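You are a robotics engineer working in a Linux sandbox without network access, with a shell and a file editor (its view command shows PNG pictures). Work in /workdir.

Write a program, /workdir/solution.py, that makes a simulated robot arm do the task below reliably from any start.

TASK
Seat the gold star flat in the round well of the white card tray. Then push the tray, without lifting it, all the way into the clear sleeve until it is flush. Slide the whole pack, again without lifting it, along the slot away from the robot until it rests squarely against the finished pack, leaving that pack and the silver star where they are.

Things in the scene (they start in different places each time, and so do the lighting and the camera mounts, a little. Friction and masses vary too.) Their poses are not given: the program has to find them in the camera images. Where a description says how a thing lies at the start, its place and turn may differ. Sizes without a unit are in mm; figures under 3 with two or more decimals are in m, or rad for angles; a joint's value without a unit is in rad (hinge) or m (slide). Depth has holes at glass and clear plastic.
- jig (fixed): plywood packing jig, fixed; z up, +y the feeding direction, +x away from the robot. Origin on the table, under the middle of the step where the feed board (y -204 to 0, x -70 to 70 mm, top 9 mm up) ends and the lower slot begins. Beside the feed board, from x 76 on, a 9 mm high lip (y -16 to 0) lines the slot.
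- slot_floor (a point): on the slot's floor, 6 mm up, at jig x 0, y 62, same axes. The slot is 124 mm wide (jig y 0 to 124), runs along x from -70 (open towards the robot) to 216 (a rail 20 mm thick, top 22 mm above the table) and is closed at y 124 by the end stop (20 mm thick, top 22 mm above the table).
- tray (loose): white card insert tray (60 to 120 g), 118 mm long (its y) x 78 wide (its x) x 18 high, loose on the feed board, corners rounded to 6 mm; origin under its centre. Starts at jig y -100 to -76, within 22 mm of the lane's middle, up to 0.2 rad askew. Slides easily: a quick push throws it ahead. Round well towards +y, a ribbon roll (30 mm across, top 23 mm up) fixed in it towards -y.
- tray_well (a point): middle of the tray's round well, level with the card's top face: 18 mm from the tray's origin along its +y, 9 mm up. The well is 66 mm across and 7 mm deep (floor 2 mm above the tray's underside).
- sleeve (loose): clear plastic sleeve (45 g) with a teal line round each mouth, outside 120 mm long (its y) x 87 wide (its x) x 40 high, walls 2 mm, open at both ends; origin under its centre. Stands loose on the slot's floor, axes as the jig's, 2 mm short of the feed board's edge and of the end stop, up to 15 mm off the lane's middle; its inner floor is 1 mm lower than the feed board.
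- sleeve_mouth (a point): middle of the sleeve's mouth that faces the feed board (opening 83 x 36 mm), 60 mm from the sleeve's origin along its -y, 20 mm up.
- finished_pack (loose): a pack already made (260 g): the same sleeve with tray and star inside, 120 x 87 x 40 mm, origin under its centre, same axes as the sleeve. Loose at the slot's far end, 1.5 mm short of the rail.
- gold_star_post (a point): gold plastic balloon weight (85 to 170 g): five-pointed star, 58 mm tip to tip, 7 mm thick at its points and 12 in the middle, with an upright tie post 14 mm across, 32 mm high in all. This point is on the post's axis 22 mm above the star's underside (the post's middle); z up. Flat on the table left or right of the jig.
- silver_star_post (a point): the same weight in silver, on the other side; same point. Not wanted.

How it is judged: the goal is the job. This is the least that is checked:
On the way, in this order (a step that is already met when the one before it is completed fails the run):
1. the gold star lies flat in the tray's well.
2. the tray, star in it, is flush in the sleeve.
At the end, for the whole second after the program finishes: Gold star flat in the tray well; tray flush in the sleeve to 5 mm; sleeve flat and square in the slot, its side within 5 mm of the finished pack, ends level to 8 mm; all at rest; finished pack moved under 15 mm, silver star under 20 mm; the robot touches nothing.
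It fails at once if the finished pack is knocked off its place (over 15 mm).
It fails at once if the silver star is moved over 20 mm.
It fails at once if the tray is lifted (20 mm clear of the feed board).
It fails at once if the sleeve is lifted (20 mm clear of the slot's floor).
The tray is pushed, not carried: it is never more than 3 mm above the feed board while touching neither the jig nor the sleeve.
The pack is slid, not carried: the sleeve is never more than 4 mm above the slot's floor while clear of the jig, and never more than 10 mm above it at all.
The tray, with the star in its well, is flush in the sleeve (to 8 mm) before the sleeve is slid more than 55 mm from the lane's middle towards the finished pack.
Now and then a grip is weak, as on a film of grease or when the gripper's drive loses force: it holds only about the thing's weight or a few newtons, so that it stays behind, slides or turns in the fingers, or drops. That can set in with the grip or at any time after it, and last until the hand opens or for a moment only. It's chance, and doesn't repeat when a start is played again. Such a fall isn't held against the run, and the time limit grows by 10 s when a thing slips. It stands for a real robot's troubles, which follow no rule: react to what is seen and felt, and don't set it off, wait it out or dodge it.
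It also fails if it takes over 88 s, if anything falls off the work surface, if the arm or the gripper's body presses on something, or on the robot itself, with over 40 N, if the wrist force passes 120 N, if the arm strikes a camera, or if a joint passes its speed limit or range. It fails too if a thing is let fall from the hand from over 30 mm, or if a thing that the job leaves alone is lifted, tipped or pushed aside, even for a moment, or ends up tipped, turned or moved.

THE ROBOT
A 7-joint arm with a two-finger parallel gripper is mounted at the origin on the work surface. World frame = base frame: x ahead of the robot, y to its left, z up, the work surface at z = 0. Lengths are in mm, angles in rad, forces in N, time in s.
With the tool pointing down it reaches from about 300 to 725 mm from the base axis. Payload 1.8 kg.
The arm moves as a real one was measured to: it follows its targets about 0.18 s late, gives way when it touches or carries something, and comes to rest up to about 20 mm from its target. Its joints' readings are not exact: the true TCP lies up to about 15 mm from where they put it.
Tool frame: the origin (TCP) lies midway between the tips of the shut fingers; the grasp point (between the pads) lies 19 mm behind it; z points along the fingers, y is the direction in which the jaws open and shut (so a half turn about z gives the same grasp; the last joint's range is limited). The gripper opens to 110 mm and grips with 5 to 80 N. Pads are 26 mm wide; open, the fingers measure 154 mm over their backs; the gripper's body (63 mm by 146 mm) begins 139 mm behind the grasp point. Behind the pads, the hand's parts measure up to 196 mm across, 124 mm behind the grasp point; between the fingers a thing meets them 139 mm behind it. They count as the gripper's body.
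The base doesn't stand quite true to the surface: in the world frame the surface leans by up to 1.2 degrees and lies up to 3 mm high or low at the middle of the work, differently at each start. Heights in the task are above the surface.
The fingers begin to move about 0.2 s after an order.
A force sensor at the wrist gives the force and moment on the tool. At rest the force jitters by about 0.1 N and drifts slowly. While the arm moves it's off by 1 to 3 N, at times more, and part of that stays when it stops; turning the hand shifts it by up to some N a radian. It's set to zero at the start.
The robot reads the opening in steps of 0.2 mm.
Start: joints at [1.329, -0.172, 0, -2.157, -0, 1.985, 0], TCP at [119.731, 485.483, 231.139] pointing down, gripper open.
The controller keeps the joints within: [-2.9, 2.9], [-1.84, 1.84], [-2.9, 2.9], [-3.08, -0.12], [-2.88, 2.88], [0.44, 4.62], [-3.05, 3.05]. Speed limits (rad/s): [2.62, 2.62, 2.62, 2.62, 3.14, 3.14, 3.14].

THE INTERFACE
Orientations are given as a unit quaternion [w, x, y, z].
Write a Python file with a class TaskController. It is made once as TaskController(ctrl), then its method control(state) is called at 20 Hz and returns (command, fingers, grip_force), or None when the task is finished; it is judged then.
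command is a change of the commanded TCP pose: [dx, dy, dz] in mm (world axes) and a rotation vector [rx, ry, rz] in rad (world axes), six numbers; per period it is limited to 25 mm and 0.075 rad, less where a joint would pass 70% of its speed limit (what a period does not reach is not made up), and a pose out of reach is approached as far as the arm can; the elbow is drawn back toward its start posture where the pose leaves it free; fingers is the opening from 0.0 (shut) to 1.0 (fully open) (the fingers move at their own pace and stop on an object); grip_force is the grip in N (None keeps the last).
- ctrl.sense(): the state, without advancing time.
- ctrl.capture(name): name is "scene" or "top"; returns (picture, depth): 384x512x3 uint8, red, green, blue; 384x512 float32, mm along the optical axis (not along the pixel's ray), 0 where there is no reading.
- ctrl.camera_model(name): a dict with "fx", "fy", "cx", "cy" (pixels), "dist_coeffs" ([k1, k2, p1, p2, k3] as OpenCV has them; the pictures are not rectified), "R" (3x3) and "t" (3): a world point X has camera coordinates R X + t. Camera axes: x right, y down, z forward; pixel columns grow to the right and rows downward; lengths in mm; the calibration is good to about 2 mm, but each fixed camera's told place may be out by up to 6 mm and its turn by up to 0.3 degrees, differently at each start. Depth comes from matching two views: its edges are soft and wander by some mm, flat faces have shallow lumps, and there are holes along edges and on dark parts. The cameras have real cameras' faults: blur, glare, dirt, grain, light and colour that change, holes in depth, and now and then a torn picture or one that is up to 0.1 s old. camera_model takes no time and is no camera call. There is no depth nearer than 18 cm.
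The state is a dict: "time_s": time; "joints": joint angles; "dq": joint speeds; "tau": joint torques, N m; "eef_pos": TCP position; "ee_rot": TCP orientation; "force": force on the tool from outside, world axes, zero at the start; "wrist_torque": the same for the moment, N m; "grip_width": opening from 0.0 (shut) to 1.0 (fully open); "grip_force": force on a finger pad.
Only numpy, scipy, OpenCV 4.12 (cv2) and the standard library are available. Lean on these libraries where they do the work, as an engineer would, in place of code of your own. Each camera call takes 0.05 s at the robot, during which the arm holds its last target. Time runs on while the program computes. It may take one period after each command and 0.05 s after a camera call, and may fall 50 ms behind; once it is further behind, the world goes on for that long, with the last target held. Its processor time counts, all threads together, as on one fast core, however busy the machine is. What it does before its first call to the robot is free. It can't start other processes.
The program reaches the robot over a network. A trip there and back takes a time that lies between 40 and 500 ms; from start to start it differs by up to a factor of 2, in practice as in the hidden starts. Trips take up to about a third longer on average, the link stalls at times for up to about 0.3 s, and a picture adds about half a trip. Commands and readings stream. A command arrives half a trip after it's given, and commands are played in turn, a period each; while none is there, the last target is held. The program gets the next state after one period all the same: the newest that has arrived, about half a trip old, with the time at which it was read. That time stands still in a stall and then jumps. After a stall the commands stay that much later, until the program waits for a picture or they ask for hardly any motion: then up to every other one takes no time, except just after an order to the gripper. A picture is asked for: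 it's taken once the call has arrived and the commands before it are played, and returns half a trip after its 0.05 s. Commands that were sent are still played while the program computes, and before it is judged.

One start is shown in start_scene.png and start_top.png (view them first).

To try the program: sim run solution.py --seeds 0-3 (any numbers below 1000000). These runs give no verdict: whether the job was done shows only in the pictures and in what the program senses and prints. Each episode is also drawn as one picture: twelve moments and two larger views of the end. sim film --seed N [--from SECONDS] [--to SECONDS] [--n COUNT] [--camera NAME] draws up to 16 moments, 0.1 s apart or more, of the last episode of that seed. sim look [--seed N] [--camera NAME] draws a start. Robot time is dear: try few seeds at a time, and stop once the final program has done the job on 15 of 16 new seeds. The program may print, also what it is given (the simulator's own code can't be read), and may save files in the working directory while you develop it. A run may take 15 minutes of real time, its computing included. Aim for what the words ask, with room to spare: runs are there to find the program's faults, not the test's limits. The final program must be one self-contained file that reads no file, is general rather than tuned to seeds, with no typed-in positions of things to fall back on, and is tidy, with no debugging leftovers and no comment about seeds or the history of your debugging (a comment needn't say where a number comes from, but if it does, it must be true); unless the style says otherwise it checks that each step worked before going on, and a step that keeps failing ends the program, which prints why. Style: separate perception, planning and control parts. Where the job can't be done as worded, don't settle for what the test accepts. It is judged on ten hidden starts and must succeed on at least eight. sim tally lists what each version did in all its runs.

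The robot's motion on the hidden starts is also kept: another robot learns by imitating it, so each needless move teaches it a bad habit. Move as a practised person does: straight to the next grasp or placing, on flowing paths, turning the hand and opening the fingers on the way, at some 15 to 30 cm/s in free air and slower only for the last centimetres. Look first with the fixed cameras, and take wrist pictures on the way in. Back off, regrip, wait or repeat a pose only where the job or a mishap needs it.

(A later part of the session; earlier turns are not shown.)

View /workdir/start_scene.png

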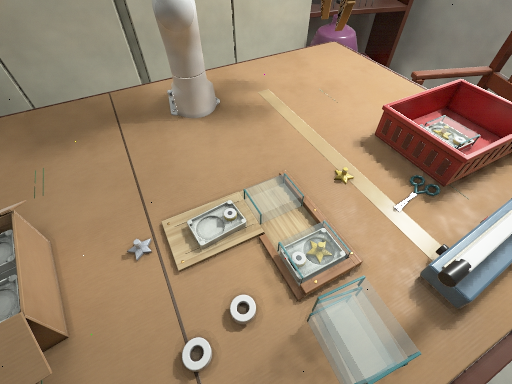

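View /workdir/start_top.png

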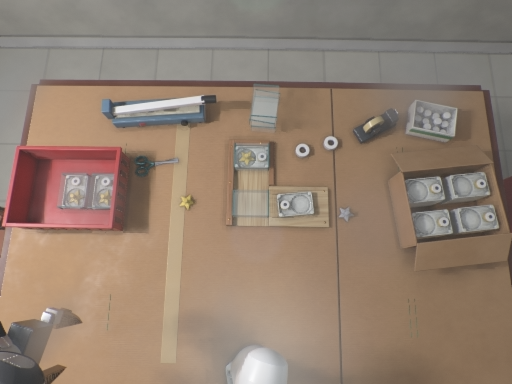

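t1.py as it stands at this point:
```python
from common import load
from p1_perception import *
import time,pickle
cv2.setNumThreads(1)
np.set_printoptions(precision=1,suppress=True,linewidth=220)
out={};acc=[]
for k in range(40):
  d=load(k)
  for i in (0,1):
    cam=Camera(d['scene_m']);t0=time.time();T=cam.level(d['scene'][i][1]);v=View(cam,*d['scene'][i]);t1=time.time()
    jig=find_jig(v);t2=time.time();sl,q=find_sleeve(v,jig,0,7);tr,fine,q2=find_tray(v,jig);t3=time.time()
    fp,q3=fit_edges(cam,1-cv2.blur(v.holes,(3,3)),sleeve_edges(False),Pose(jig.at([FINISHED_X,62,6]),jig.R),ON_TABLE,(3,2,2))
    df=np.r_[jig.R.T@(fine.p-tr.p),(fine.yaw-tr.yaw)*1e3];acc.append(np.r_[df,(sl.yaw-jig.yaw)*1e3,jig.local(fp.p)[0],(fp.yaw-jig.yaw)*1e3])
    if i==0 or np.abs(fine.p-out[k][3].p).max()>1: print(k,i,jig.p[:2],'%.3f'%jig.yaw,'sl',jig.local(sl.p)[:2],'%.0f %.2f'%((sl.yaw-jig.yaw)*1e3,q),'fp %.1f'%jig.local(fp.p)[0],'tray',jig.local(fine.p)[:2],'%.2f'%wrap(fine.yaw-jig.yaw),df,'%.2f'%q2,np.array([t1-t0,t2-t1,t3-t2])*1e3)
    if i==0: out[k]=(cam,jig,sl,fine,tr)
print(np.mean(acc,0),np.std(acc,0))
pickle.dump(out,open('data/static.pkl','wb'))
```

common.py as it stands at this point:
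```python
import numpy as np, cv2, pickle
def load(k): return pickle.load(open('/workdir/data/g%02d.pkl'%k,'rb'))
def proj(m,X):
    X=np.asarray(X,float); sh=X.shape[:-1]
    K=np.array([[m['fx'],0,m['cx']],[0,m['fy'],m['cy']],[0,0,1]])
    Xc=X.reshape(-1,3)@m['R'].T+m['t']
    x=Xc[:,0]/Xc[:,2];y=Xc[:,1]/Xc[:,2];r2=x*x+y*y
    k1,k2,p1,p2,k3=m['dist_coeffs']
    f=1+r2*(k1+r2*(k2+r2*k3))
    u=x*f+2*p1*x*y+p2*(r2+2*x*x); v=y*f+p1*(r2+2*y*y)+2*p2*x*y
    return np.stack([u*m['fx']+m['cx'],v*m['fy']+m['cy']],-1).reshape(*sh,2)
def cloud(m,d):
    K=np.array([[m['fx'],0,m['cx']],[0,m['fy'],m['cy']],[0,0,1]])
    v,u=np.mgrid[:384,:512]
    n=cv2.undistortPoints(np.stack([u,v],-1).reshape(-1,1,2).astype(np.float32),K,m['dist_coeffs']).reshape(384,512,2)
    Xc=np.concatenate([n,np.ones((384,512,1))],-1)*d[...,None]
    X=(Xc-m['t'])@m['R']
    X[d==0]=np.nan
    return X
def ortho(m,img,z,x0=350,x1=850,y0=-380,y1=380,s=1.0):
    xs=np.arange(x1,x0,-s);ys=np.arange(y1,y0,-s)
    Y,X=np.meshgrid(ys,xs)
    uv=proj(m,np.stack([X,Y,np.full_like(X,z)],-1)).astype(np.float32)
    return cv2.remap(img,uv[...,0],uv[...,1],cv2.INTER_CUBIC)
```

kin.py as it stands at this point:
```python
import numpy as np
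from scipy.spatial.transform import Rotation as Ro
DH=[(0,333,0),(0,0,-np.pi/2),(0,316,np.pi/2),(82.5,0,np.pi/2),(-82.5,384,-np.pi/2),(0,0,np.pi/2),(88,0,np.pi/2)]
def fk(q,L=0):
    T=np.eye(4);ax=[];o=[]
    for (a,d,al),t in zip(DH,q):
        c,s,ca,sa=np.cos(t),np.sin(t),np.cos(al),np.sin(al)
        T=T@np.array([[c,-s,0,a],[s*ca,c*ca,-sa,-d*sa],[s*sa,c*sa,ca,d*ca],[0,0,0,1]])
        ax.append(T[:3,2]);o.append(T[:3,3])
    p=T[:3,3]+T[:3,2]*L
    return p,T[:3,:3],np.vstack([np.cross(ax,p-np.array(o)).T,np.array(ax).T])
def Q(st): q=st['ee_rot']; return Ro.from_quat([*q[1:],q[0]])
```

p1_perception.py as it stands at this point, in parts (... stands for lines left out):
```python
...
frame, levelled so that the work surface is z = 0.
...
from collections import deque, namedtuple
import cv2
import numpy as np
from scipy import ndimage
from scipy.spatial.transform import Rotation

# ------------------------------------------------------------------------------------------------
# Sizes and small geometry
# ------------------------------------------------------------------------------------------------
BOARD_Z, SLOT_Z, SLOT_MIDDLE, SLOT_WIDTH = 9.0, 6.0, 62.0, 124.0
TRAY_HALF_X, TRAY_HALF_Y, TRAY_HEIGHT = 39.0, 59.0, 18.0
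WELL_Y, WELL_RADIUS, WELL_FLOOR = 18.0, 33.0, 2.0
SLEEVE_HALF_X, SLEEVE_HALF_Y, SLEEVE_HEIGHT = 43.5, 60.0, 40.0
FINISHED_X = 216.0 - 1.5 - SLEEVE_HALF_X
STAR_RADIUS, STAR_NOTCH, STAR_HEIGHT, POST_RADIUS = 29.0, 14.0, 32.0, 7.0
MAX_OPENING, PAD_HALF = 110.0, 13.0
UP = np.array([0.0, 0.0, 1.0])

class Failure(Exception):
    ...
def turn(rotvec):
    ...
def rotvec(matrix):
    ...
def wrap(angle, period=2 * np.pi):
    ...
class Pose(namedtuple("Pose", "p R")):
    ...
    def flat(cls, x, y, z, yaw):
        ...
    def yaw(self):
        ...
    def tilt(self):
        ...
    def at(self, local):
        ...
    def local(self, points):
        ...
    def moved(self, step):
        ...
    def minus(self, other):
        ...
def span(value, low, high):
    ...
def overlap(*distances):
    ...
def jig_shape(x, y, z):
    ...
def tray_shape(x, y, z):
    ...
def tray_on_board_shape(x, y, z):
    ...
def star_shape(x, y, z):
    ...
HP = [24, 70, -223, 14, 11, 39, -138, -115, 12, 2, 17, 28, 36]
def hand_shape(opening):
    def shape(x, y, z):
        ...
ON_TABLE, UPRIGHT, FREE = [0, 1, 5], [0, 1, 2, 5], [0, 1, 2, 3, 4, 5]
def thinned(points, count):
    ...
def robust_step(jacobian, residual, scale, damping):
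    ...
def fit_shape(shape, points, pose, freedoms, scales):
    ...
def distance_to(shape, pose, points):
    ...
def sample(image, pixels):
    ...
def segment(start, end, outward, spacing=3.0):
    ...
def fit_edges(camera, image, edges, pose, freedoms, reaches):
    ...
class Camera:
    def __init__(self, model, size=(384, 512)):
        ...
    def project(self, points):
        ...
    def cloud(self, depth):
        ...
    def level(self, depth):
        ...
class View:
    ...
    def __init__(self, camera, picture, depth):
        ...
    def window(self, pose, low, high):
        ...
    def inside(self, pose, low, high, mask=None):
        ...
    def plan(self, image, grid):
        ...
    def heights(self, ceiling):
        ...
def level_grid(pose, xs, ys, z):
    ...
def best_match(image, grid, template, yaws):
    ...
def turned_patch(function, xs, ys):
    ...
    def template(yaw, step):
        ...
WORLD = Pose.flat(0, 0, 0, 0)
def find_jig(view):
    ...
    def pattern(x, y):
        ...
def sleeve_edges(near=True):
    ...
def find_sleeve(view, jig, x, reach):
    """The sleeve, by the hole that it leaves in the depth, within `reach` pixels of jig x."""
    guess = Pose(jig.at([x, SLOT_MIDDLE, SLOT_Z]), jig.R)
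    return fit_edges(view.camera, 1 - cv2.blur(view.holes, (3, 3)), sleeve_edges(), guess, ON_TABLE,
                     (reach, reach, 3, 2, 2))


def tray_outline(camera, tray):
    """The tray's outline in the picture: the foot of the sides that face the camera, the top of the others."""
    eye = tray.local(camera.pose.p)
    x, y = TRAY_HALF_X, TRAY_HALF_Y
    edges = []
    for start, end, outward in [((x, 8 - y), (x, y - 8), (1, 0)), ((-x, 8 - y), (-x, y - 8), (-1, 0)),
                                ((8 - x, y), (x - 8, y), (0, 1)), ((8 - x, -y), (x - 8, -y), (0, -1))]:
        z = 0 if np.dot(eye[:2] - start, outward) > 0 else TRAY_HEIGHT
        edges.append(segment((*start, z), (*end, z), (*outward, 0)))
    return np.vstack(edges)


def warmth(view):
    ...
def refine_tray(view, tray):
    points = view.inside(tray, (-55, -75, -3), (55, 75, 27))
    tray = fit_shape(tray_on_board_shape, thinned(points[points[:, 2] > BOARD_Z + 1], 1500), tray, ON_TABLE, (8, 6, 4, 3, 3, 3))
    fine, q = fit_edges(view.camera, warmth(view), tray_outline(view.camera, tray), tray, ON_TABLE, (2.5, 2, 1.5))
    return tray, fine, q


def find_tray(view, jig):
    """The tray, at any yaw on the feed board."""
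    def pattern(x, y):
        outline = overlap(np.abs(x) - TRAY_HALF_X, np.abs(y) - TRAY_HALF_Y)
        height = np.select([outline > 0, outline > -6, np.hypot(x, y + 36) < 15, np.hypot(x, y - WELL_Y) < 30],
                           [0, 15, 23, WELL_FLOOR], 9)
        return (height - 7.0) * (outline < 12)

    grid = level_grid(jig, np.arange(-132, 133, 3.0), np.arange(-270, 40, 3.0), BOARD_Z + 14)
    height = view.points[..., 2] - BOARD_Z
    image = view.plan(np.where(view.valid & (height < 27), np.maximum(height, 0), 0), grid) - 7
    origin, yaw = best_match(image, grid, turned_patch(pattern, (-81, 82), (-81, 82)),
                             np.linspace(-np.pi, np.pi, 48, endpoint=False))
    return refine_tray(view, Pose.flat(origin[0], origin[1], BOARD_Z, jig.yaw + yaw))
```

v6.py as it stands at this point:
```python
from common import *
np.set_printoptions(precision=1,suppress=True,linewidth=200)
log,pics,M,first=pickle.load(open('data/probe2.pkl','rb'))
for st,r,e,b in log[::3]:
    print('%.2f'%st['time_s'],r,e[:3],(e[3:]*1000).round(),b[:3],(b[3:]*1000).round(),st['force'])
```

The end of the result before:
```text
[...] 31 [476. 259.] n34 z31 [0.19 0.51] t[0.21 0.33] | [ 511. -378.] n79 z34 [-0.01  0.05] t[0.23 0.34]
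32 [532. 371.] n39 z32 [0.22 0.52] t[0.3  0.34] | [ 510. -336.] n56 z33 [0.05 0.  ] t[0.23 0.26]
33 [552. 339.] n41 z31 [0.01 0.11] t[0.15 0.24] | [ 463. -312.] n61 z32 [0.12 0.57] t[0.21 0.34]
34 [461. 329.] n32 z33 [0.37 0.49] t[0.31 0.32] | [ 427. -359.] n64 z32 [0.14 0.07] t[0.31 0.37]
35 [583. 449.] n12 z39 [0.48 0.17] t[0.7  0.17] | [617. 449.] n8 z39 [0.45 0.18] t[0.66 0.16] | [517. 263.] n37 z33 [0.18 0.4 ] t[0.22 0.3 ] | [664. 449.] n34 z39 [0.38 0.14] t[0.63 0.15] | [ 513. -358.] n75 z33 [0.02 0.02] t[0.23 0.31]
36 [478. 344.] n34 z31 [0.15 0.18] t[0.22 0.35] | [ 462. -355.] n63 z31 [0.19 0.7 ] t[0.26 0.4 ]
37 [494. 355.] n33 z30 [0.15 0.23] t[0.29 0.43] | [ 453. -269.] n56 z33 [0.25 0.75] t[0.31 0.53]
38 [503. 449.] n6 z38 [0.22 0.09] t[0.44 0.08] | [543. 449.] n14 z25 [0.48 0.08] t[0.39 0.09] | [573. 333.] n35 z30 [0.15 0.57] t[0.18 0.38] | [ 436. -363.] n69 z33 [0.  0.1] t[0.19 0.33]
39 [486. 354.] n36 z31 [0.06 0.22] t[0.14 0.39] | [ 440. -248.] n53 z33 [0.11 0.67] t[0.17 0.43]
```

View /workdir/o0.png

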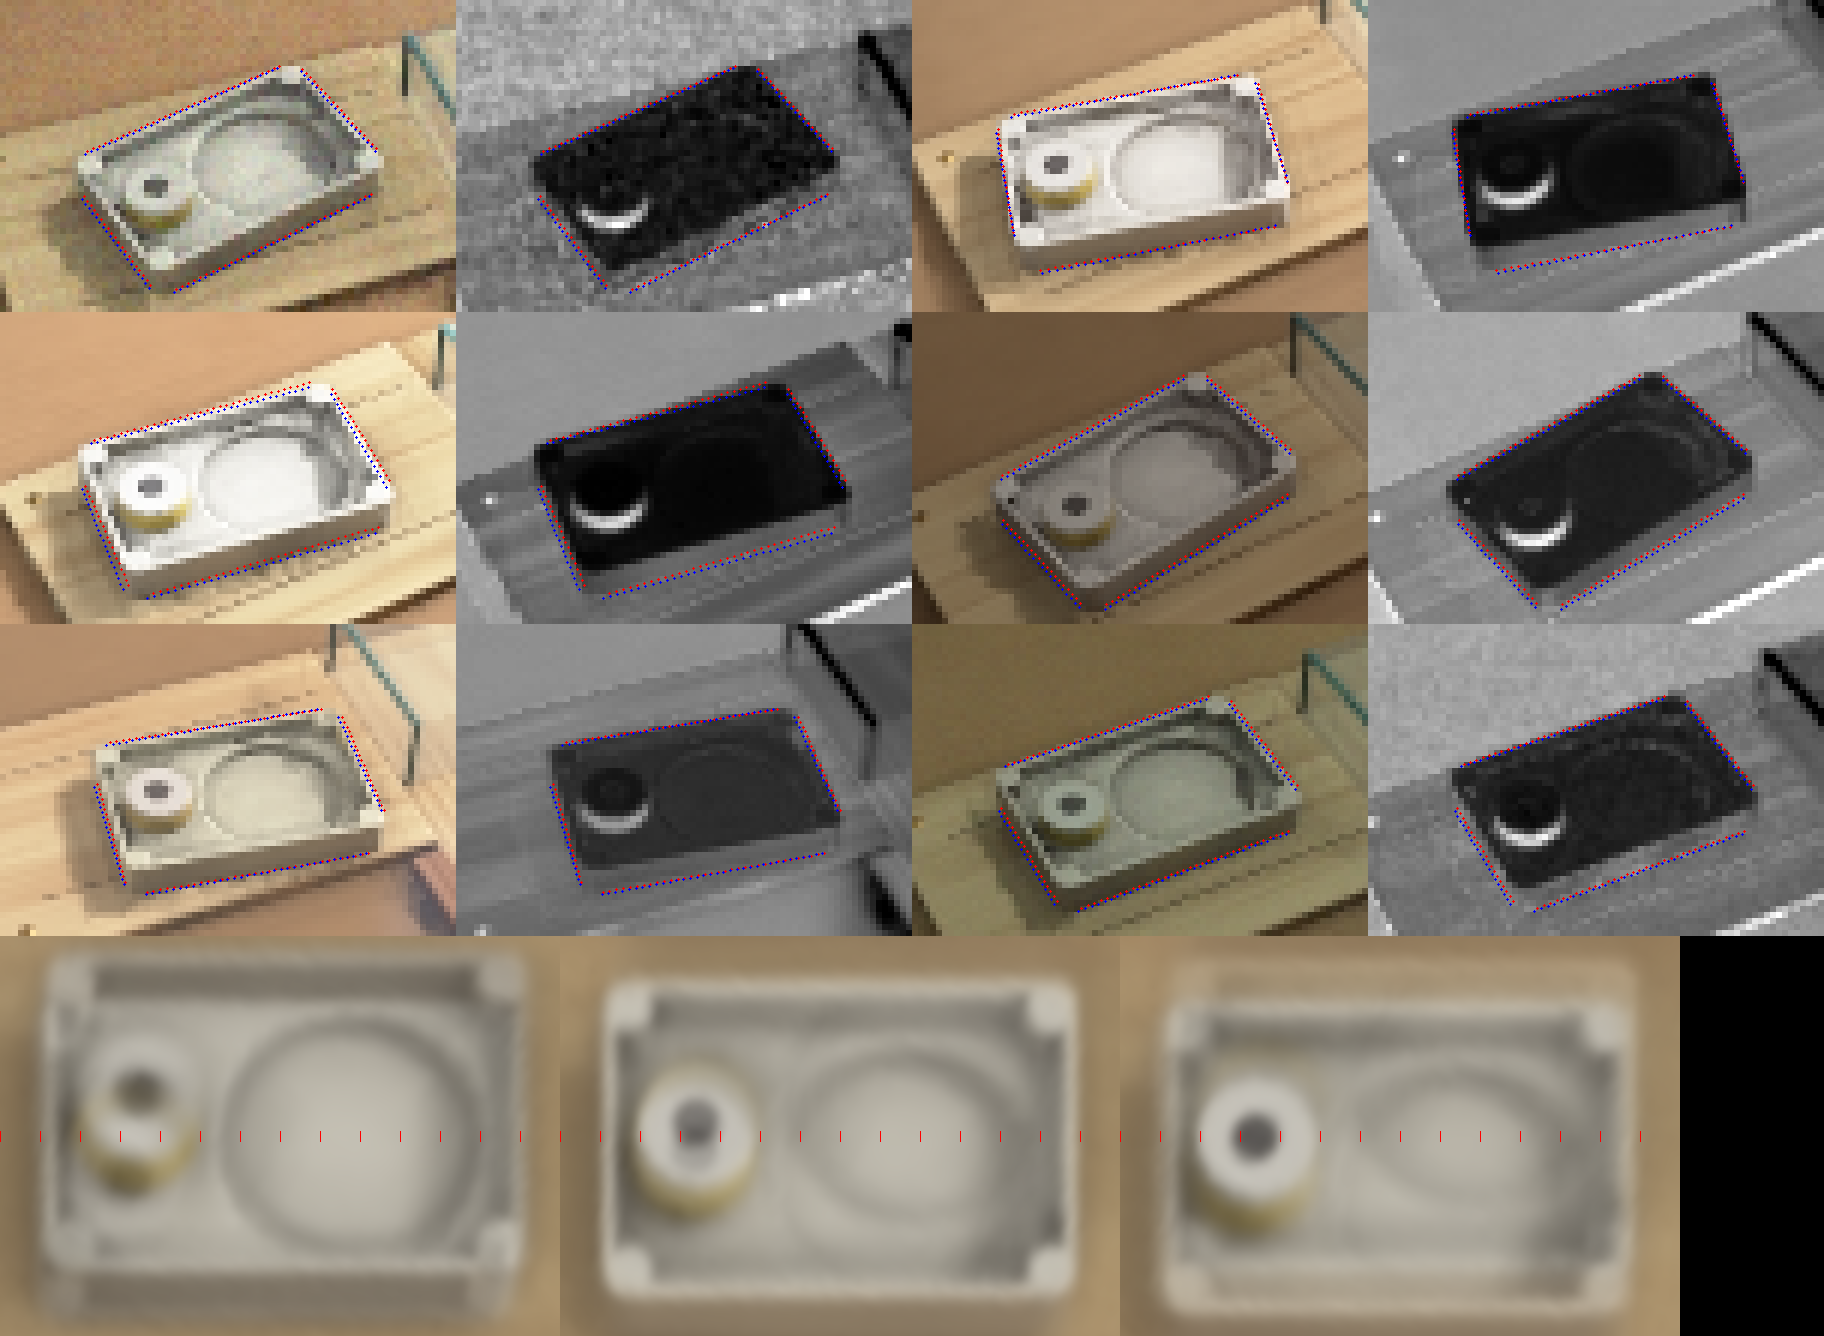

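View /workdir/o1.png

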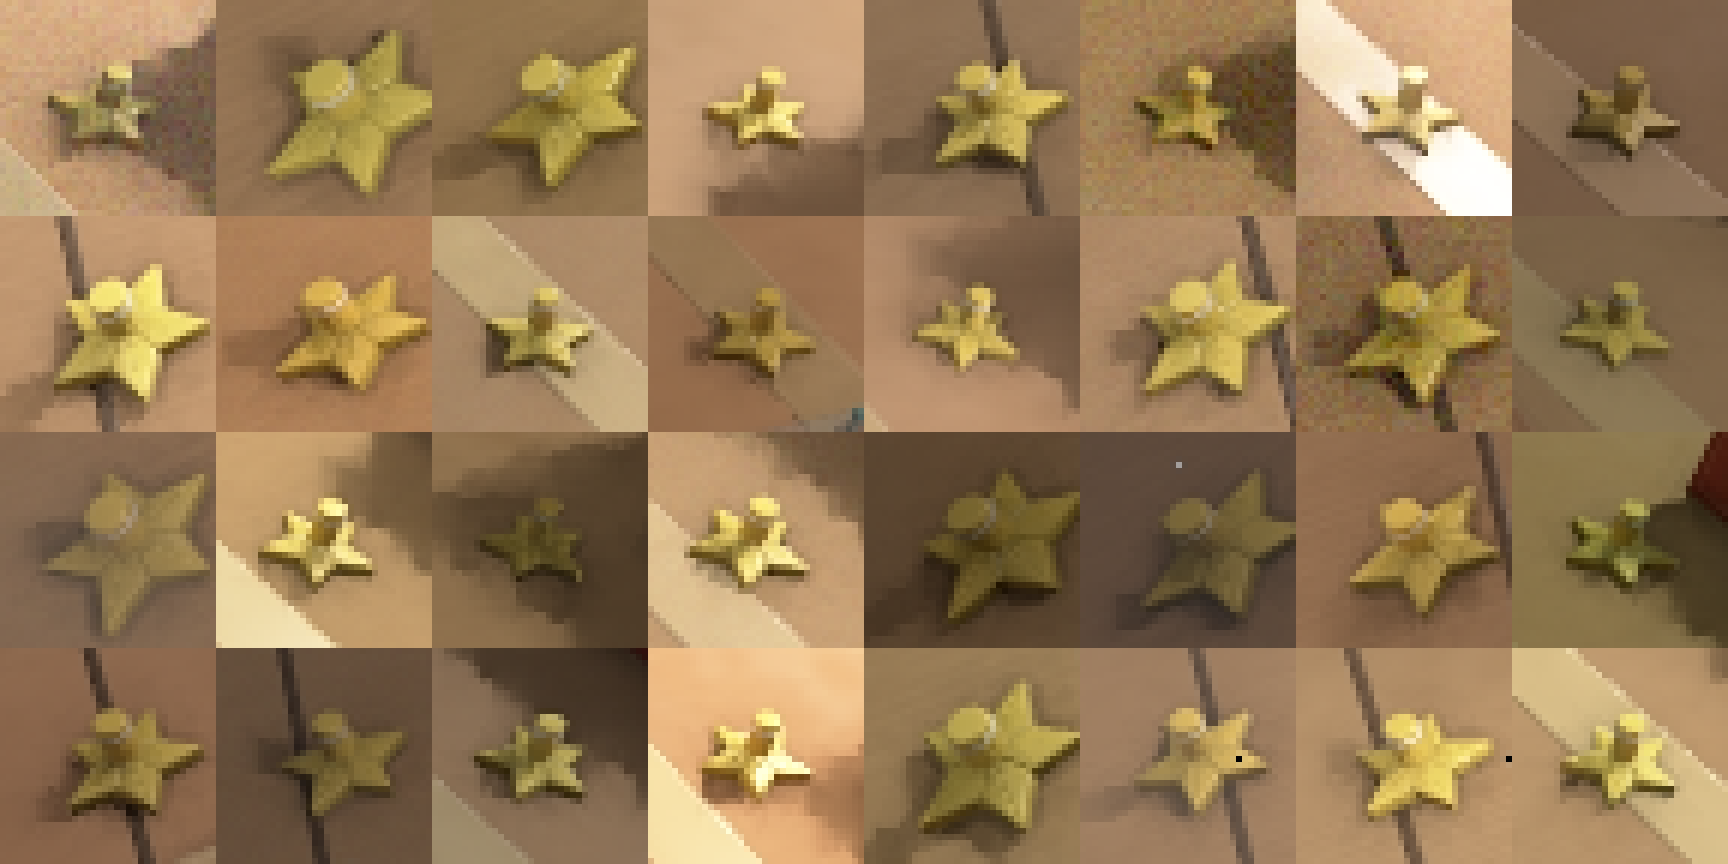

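```bash
cd /workdir; python3 - <<'E'
s=open('p1_perception.py').read()
a=s.index('def tray_outline');b=s.index('def find_tray')
s=s[:a]+'''def ring(y, z, radius, angles, outward):
    """Edge points on a circle about the tray's long axis; see segment()."""
    def point(r, a):
        return np.c_[r * np.cos(a), y + r * np.sin(a), np.full(len(a), z)]
    return np.stack([point(radius, angles), point(radius, angles + 0.02), point(radius + outward, angles)], 1)


def tray_edges():
    """Where the tray is lighter than what lies beside it: the top of its rim and of the ribbon roll."""
    x, y, z = TRAY_HALF_X, TRAY_HALF_Y, TRAY_HEIGHT
    around = np.linspace(0, 2 * np.pi, 20, endpoint=False)
    edges = [ring(ROLL_Y, ROLL_TOP, 15, around, 1), ring(ROLL_Y, ROLL_TOP, 6, around, -1)]
    for side in (-1, 1):
        edges.append(segment((side * x, 5 - y, z), (side * x, y - 5, z), (side, 0, 0)))
        edges.append(segment((5 - x, side * y, z), (x - 5, side * y, z), (0, side, 0)))
    return np.vstack(edges)


def refine_tray(view, tray):
    points = view.inside(tray, (-55, -75, -3), (55, 75, 27))
    tray = fit_shape(tray_on_board_shape, thinned(points[points[:, 2] > BOARD_Z + 1], 1500), tray, ON_TABLE, (8, 6, 4, 3, 3, 3))
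    fine, q = fit_edges(view.camera, -np.log(view.colour[..., 2] + 10), tray_edges(), tray, ON_TABLE, (2, 1.5, 1.5))
    return tray, fine, q


'''+s[b:]
s=s.replace("WELL_Y, WELL_RADIUS,","ROLL_Y, ROLL_TOP = -36.0, 23.0\nWELL_Y, WELL_RADIUS,").replace("y + 36","y - ROLL_Y")
open('p1_perception.py','w').write(s)
E
export OMP_NUM_THREADS=1; python3 t1.py | cut -c1-20,50-140
cat > t3.py <<'E'
from common import load
import p1_perception as P
from p1_perception import *
from kin import Q
import pickle
from scipy.optimize import least_squares
np.set_printoptions(precision=1,suppress=True,linewidth=220)
log,pics,M,first=pickle.load(open('data/probe2.pkl','rb'))
cam=Camera(M['scene']);T=cam.level(first[1]);D=[]
for p in pics:
    v=View(cam,*p['scene']);st=p['st2'];h=Pose(T.local(st['eef_pos']),T.R.T@Q(st).as_matrix());w=st['grip_width']*110
    pts=v.inside(h,(-50,-115,-228),(50,115,15),v.solid);D.append([thinned(pts,2500),h,w,h])
for it in range(6):
    for d in D: d[1]=fit_shape(hand_shape(d[2]),d[0],d[1],FREE,(10,8,6,4,3,2,2) if it==0 else (2,2,2))
    x0=np.array(P.HP,float)
    def f(x):
        P.HP[:]=x;P.HP[2]=-223;return np.concatenate([distance_to(hand_shape(d[2]),d[1],d[0]) for d in D]+[(x-x0)*.3])
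    r=least_squares(f,x0,loss='cauchy',f_scale=1,diff_step=1e-3,max_nfev=10);f(r.x);print(r.x,np.median(np.abs(r.fun)))
ims=[]
for d,p in zip(D,pics):
    e=d[1].minus(d[3]);print(len(d[0]),d[3].p,e[:3],e[3:]*1e3)
    c=cam.project(d[1].p).astype(int)-[50,30];im=cv2.resize(p['scene'][0][c[1]:c[1]+50,c[0]:c[0]+100,::-1],None,fx=8,fy=8,interpolation=cv2.INTER_CUBIC)
    for sx in(-1,1):
      for sy in (-1,1):
        for z in (0,-10,-20): cv2.circle(im,tuple(((cam.project(d[1].at([sx*P.HP[8],sy*d[2]/2,z]))-c+.5)*8).astype(int)),2,(255,0,0),-1)
    ims.append(im)
cv2.imwrite('o0.png',np.vstack([np.hstack(ims[i:i+2]) for i in (0,2,4,6)]))
E
python3 t3.py
```

View /workdir/o0.png

```text
0 0 [434.8  85.8] -071.0 tray [ -1.6 -94.9] 0.23 [ 0.6  0.4  0.  -5.2] 0.88 [ 7.6 45.1 44.3]
1 0 [527.   -7.4] 0.171.6 tray [ -7.2 -81. ] -0.02 [  0.5   0.4   0.  -14. ] 0.72 [ 5.2 49.  46.7]
2 0 [454.4 -84.6] -0p 171.4 tray [ -1.8 -83.7] 0.04 [1.2 0.3 0.  0.9] 0.76 [ 5.1 48.2 43.8]
3 0 [432.6  52.7] 0.p 171.6 tray [   3.5 -117.5] -0.26 [  0.8   0.3   0.  -22.9] 0.90 [ 5.2 48.  44.7]
4 0 [470.9  11.4] -0 171.2 tray [ -2.6 -80.7] -0.05 [ 0.6  0.6  0.  -4.6] 0.88 [ 5.3 46.8 46. ]
5 0 [480.7 -79.4] -0 fp 172.0 tray [  1.3 -90.9] 0.06 [ 1.2  0.7  0.  -2.7] 0.88 [ 5.5 47.2 45.7]
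6 0 [451.5 -47.5] -0171.5 tray [  0.1 -95.9] 1.52 [0.6 0.8 0.  4.2] 0.91 [ 4.7 46.1 46.1]
7 0 [492.8 -38.4] -0 171.2 tray [-10.4 -89.2] 0.02 [ 0.7  0.3  0.  -0.9] 0.87 [ 5.5 47.9 45.6]
8 0 [480.7 107.4] 0. 171.3 tray [ -11.1 -115.1] -0.14 [ 0.4  0.7  0.  -4.5] 0.82 [ 5.8 46.  45.6]
9 0 [463.   73.3] 0.171.6 tray [ 11.2 -97.2] 0.15 [  1.1   0.3   0.  -17.4] 0.90 [ 5.3 46.4 45.5]
10 0 [534.8  25. ] -fp 171.1 tray [ -3.5 -93.4] -0.30 [ 1.   0.4  0.  -8.5] 0.85 [ 5. 46. 45.]
11 0 [507.9 114.6] -0 fp 171.5 tray [  -0.5 -120.1] -3.09 [ 0.3 -0.6  0.   3.2] 0.98 [ 5.2 48.8 54.1]
12 0 [482.2 -31.1] -fp 171.4 tray [ -2.4 -93. ] -0.10 [ 0.9 -0.3  0.  10.1] 0.78 [ 5.3 47.9 46.9]
13 0 [522.3  18.6] -0 fp 171.5 tray [-10.4 -96. ] 2.95 [  0.   -0.3   0.  -16.9] 0.96 [ 5.3 46.  46.8]
14 0 [499.8   6.2] 0 171.3 tray [  7.2 -82.3] -0.00 [ 0.6 -0.2  0.   5.2] 0.90 [10.8 51.1 47.8]
15 0 [439.4  70.4] -fp 170.4 tray [  -5.9 -105.3] 2.91 [ 0.7 -0.1  0.   4.3] 0.98 [ 5.2 48.6 45.6]
16 0 [510.1 -84. ] -p 171.5 tray [-14.1 -82.7] 0.20 [0.7 0.4 0.  8.8] 0.85 [ 5.5 53.8 56.1]
17 0 [431.4 -45. ] -fp 171.5 tray [ -2.7 -86.5] 0.32 [ 0.6  0.5  0.  -7.3] 0.88 [ 5.4 46.6 46.6]
18 0 [464.7 -71.8] -p 171.2 tray [  -7.2 -120.4] -0.19 [0.9 0.7 0.  4. ] 0.80 [ 5.4 49.  48.2]
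19 0 [430.  -55.9] -fp 171.1 tray [ -3.3 -85.9] 0.05 [ 0.9  1.1  0.  -7.8] 0.81 [ 7.  51.1 46.7]
20 0 [456.7  92.2] 0 171.1 tray [ -9.  -99.4] 0.12 [ 0.1 -0.2  0.  -6.5] 0.85 [ 5.8 47.4 44.6]
21 0 [465.9 129.7] -p 170.9 tray [  0.8 -92. ] -2.85 [-0.3  0.4  0.  -3.3] 0.91 [ 5.3 51.1 49.8]
22 0 [471.9   8.9] 0p 171.2 tray [  11.5 -119.3] 0.05 [0.6 0.2 0.  4.9] 0.85 [ 6.3 55.9 53.2]
23 0 [442.3  22. ] - 170.9 tray [-19.3 -90.7] -0.04 [ 0.2  0.   0.  19. ] 0.92 [ 5.8 52.2 49.6]
24 0 [525.3 -52.9] 0p 171.1 tray [   4.7 -129.2] -2.97 [ 0.3 -0.5  0.   4.5] 0.97 [ 5.5 51.1 51.6]
25 0 [492.   73.1] -0 fp 172.1 tray [  3.7 -97.7] -0.08 [ 1.3  0.6  0.  -3.1] 0.94 [ 6.7 56.1 51.1]
26 0 [438.3 -96.2] 0p 171.4 tray [  11.9 -110.8] 3.12 [-0.  -0.3  0.  -1.6] 0.97 [ 5.4 50.3 46.3]
27 0 [496.3  82.7] -p 171.4 tray [ 16.6 -78.9] -0.05 [ 0.7 -0.4  0.   2. ] 0.88 [ 5.1 46.9 43.9]
28 0 [470.8 137.3] -0 fp 171.3 tray [  -7.6 -109. ] 3.01 [ -0.   -0.4   0.  -14.3] 0.78 [ 6.1 50.  47.3]
29 0 [450.  115.7] - fp 170.9 tray [ 21.5 -80. ] -0.13 [ 0.6 -0.2  0.  -3.9] 0.78 [ 5.3 45.3 46.3]
30 0 [443.2 128.4] 0p 171.4 tray [  12.  -127.4] 0.09 [0.7 0.2 0.  1.6] 0.69 [ 5.3 47.6 50.6]
31 0 [ 525.2 -117. ] fp 171.6 tray [  1.5 -91.8] -2.92 [  0.4  -0.4   0.  -15.1] 0.94 [ 5.2 47.6 49.1]
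32 0 [425.1 128.2] -fp 170.9 tray [  4.4 -84.6] -3.01 [ 0.4 -0.3  0.  -5.9] 0.94 [ 9.2 88.3 91.8]
33 0 [455.2 140. ] -p 171.2 tray [   3.1 -116.8] 3.07 [ 0.2  0.1  0.  -9.9] 0.74 [11.1 91.3 95.3]
34 0 [437.1  53.2] 0 171.4 tray [  13.9 -119.9] 2.99 [0.3 0.  0.  2.3] 0.92 [ 5.1 48.2 46.3]
35 0 [491.6 -70.5] 0p 171.9 tray [ 21.7 -91.5] -0.19 [ 0.8  0.9  0.  -6.4] 0.94 [ 5.2 49.7 47.2]
36 0 [438.  -43.7] -p 170.8 tray [  4.7 -93.4] 2.95 [ 0.5  0.6  0.  -9.7] 0.97 [ 5.1 49.1 46.6]
37 0 [432.5  -0.3] 0p 171.4 tray [-10.6 -97.3] -0.12 [ 0.5  0.2  0.  -4. ] 0.81 [ 6.6 58.5 56.5]
38 0 [498.7 -71.1] 0p 171.3 tray [ 11.1 -83.1] 0.00 [ 0.5  0.2  0.  -0. ] 0.88 [ 6.5 56.9 52.8]
39 0 [489.  140.3] -fp 171.0 tray [-12.4 -95.2] -0.00 [0.4 0.4 0.  1.4] 0.92 [ 6.7 52.1 55.9]
[  0.5   0.2   0.   0.4 0.  9.3 3.6 0.4 3.7]
[  24.    70.  -223.    14.3   13.4   39.  -137.6 -114.3   11.9    5.3   18.3   31.8   34.9] 0.6005718713122157
[  24.    70.  -223.    14.3   13.4   39.5 -137.4 -114.2   11.9    4.    19.1   32.9   35.5] 0.5878750005519962
[  24.    70.1 -223.    14.3   13.3   39.8 -137.4 -114.2   11.9    2.8   20.1   33.6   36.1] 0.5811010290144623
[  24.    70.1 -223.    14.3   13.2   40.  -137.4 -114.1   11.8    2.9   20.7   33.9   36.6] 0.5781755947912757
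[  24.    70.2 -223.    14.3   13.2   40.2 -137.4 -114.1   11.8    2.9   21.2   34.2   36.8] 0.575916308215028
[  24.    70.2 -223.    14.3   13.2   40.3 -137.4 -114.1   11.8    3.2   21.5   34.4   37. ] 0.5729774484937682
2500 [459.  299.3 128.6] [-10.    3.5   0.6] [23.6 30.8 -0.3]
2500 [ 560.9 -118.8  124.7] [-3.1 11.6  0.3] [29.6 16.8 -1.6]
2500 [ 560.  -119.5  100.3] [-3.5  9.7  0.7] [30.3 15.9 -4.3]
2500 [ 556.7 -119.8  113.6] [-2.9  9.5  1.1] [24.3 23.5 -5.2]
2500 [ 558.5 -119.6  114.2] [0.1 9.6 0.1] [39.9  8.2 -9.2]
2500 [ 558.4 -119.2  113.9] [-3.   9.2  0.7] [35.6 22.4 -6.6]
2500 [554.4 -36.9 114. ] [-1.1  8.4  0.3] [26.4  9.7 -1.9]
2500 [ 451.5 -295.9  105.2] [ 0.3 11.7  2.3] [23.2 12.2 -8.5]
```

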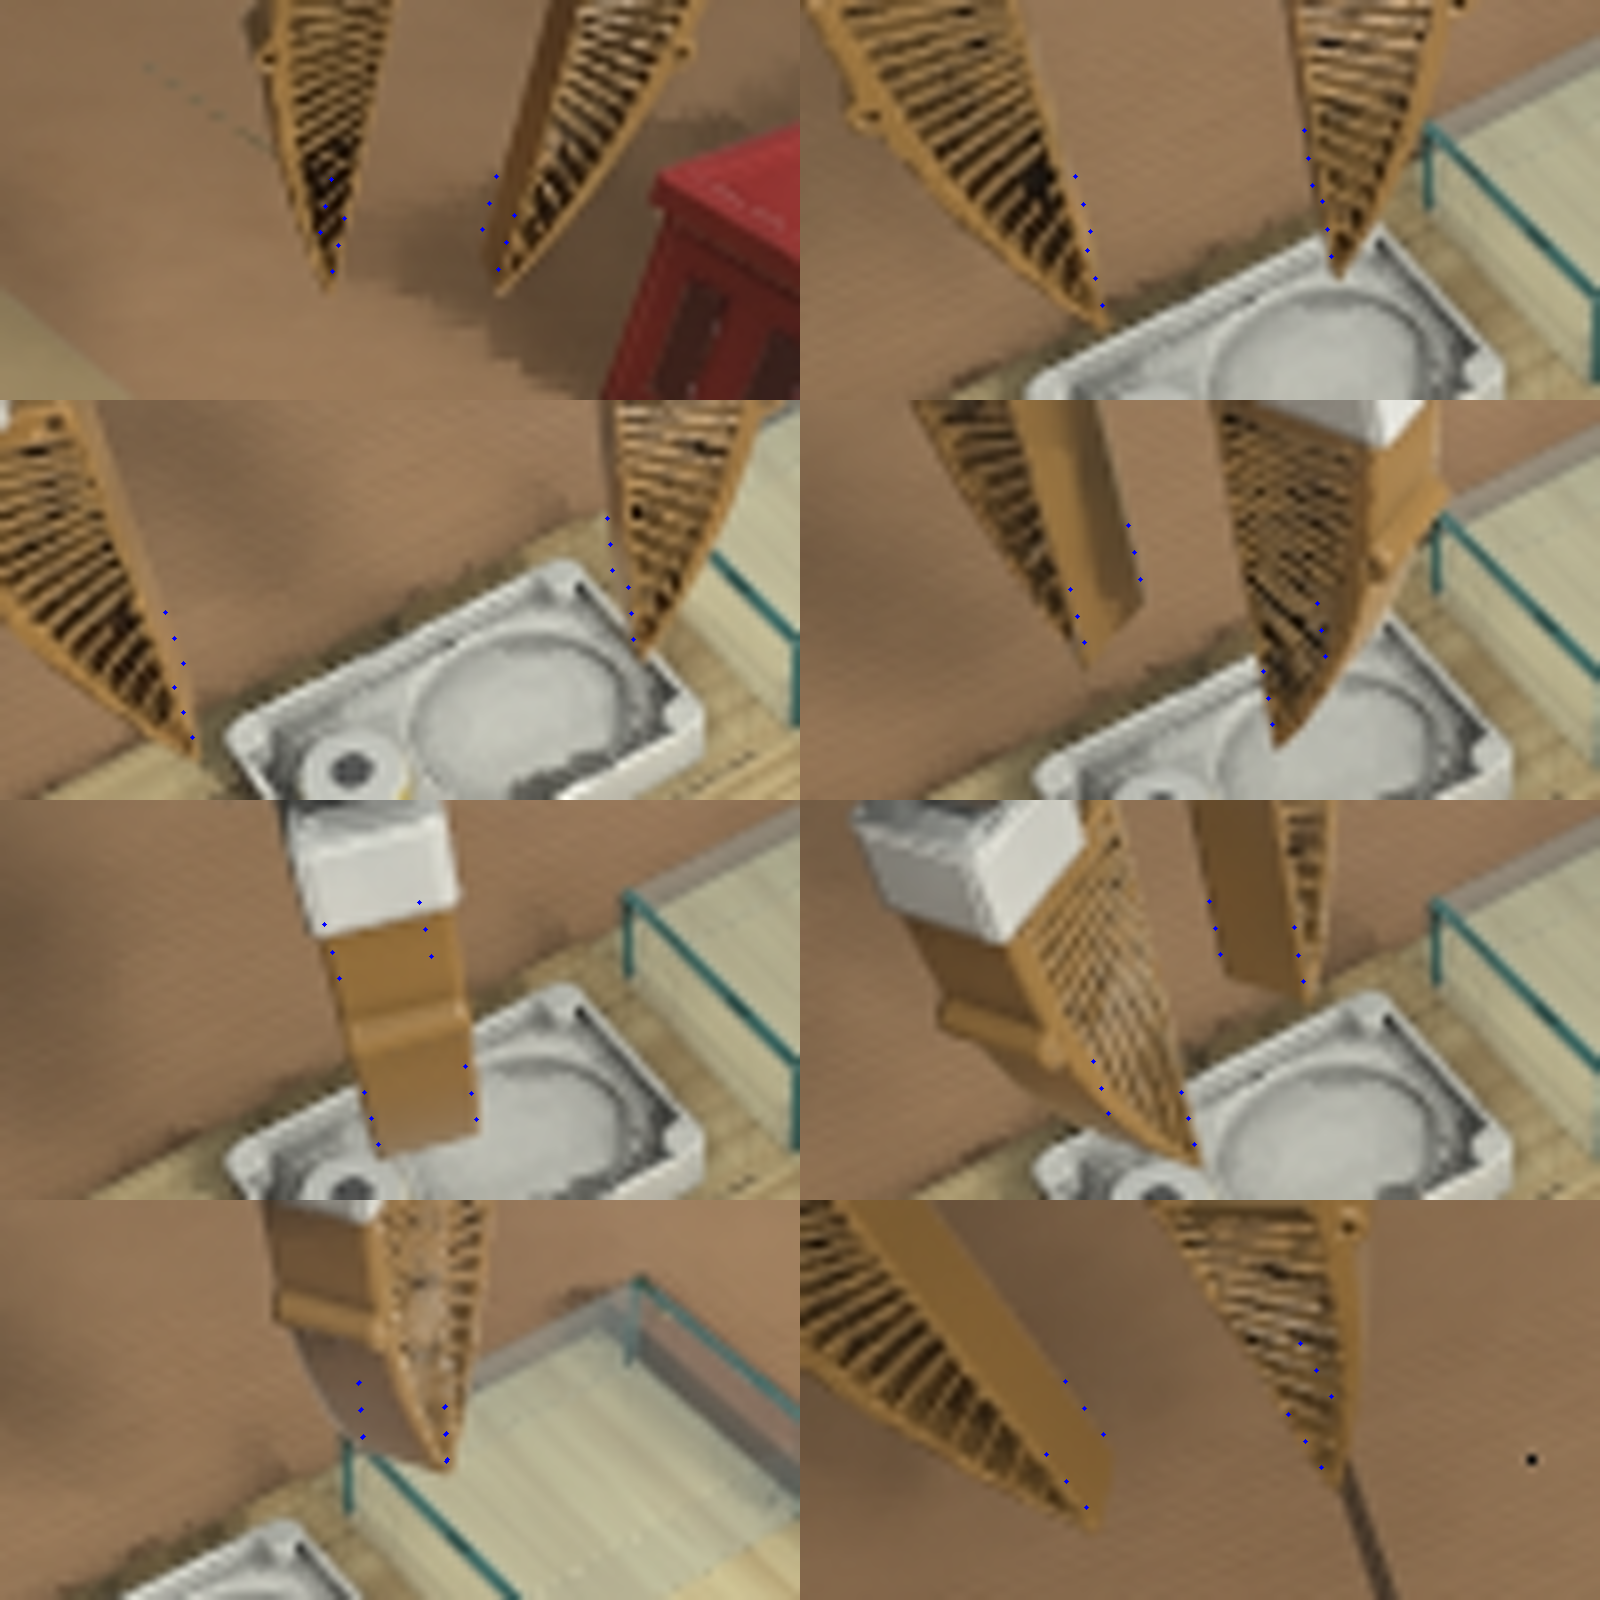

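```bash
cd /workdir; cat > t4.py <<'E'
from common import load
from p1_perception import *
import pickle
S=pickle.load(open('data/static.pkl','rb'));ims=[]
for k in (3,20,35,38):
    d=load(k);cam=S[k][0];v=View(cam,*d['scene'][0]);P=v.points[v.solid];P=P[np.argsort(P[:,2])]
    im=np.zeros((400,800),np.uint8)
    for x,y,z in P:
        if 100<x<900 and abs(y)<790 and z<300: cv2.circle(im,(int(400-y/2),int(450-x/2)),1,int(np.clip(z+20,0,255)),-1)
    im=cv2.applyColorMap(im,cv2.COLORMAP_TURBO)
    for g in range(0,800,50): cv2.line(im,(g,0),(g,400),(90,90,90));cv2.line(im,(0,g),(800,g),(90,90,90))
    ims.append(im)
    for s in (1,-1):
        Q=P[(s*P[:,1]>400)&(s*P[:,1]<600)&(P[:,0]>250)&(P[:,0]<700)&(P[:,2]>45)];print(k,s,np.percentile(Q*[1,s,1],[.5,99.5],axis=0).round().tolist())
cv2.imwrite('o0.png',np.vstack([np.hstack(ims[:2]),np.hstack(ims[2:])]))
E
python3 t4.py
```

View /workdir/o0.png

```text
3 1 [[430.0, 452.0, 45.0], [694.0, 598.0, 106.0]]
3 -1 [[390.0, 450.0, 46.0], [699.0, 524.0, 128.0]]
20 1 [[429.0, 453.0, 45.0], [697.0, 598.0, 107.0]]
20 -1 [[389.0, 457.0, 46.0], [694.0, 509.0, 129.0]]
35 1 [[433.0, 444.0, 45.0], [698.0, 598.0, 106.0]]
35 -1 [[397.0, 455.0, 45.0], [698.0, 489.0, 122.0]]
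38 1 [[429.0, 445.0, 45.0], [693.0, 597.0, 106.0]]
38 -1 [[390.0, 454.0, 46.0], [693.0, 504.0, 126.0]]
```

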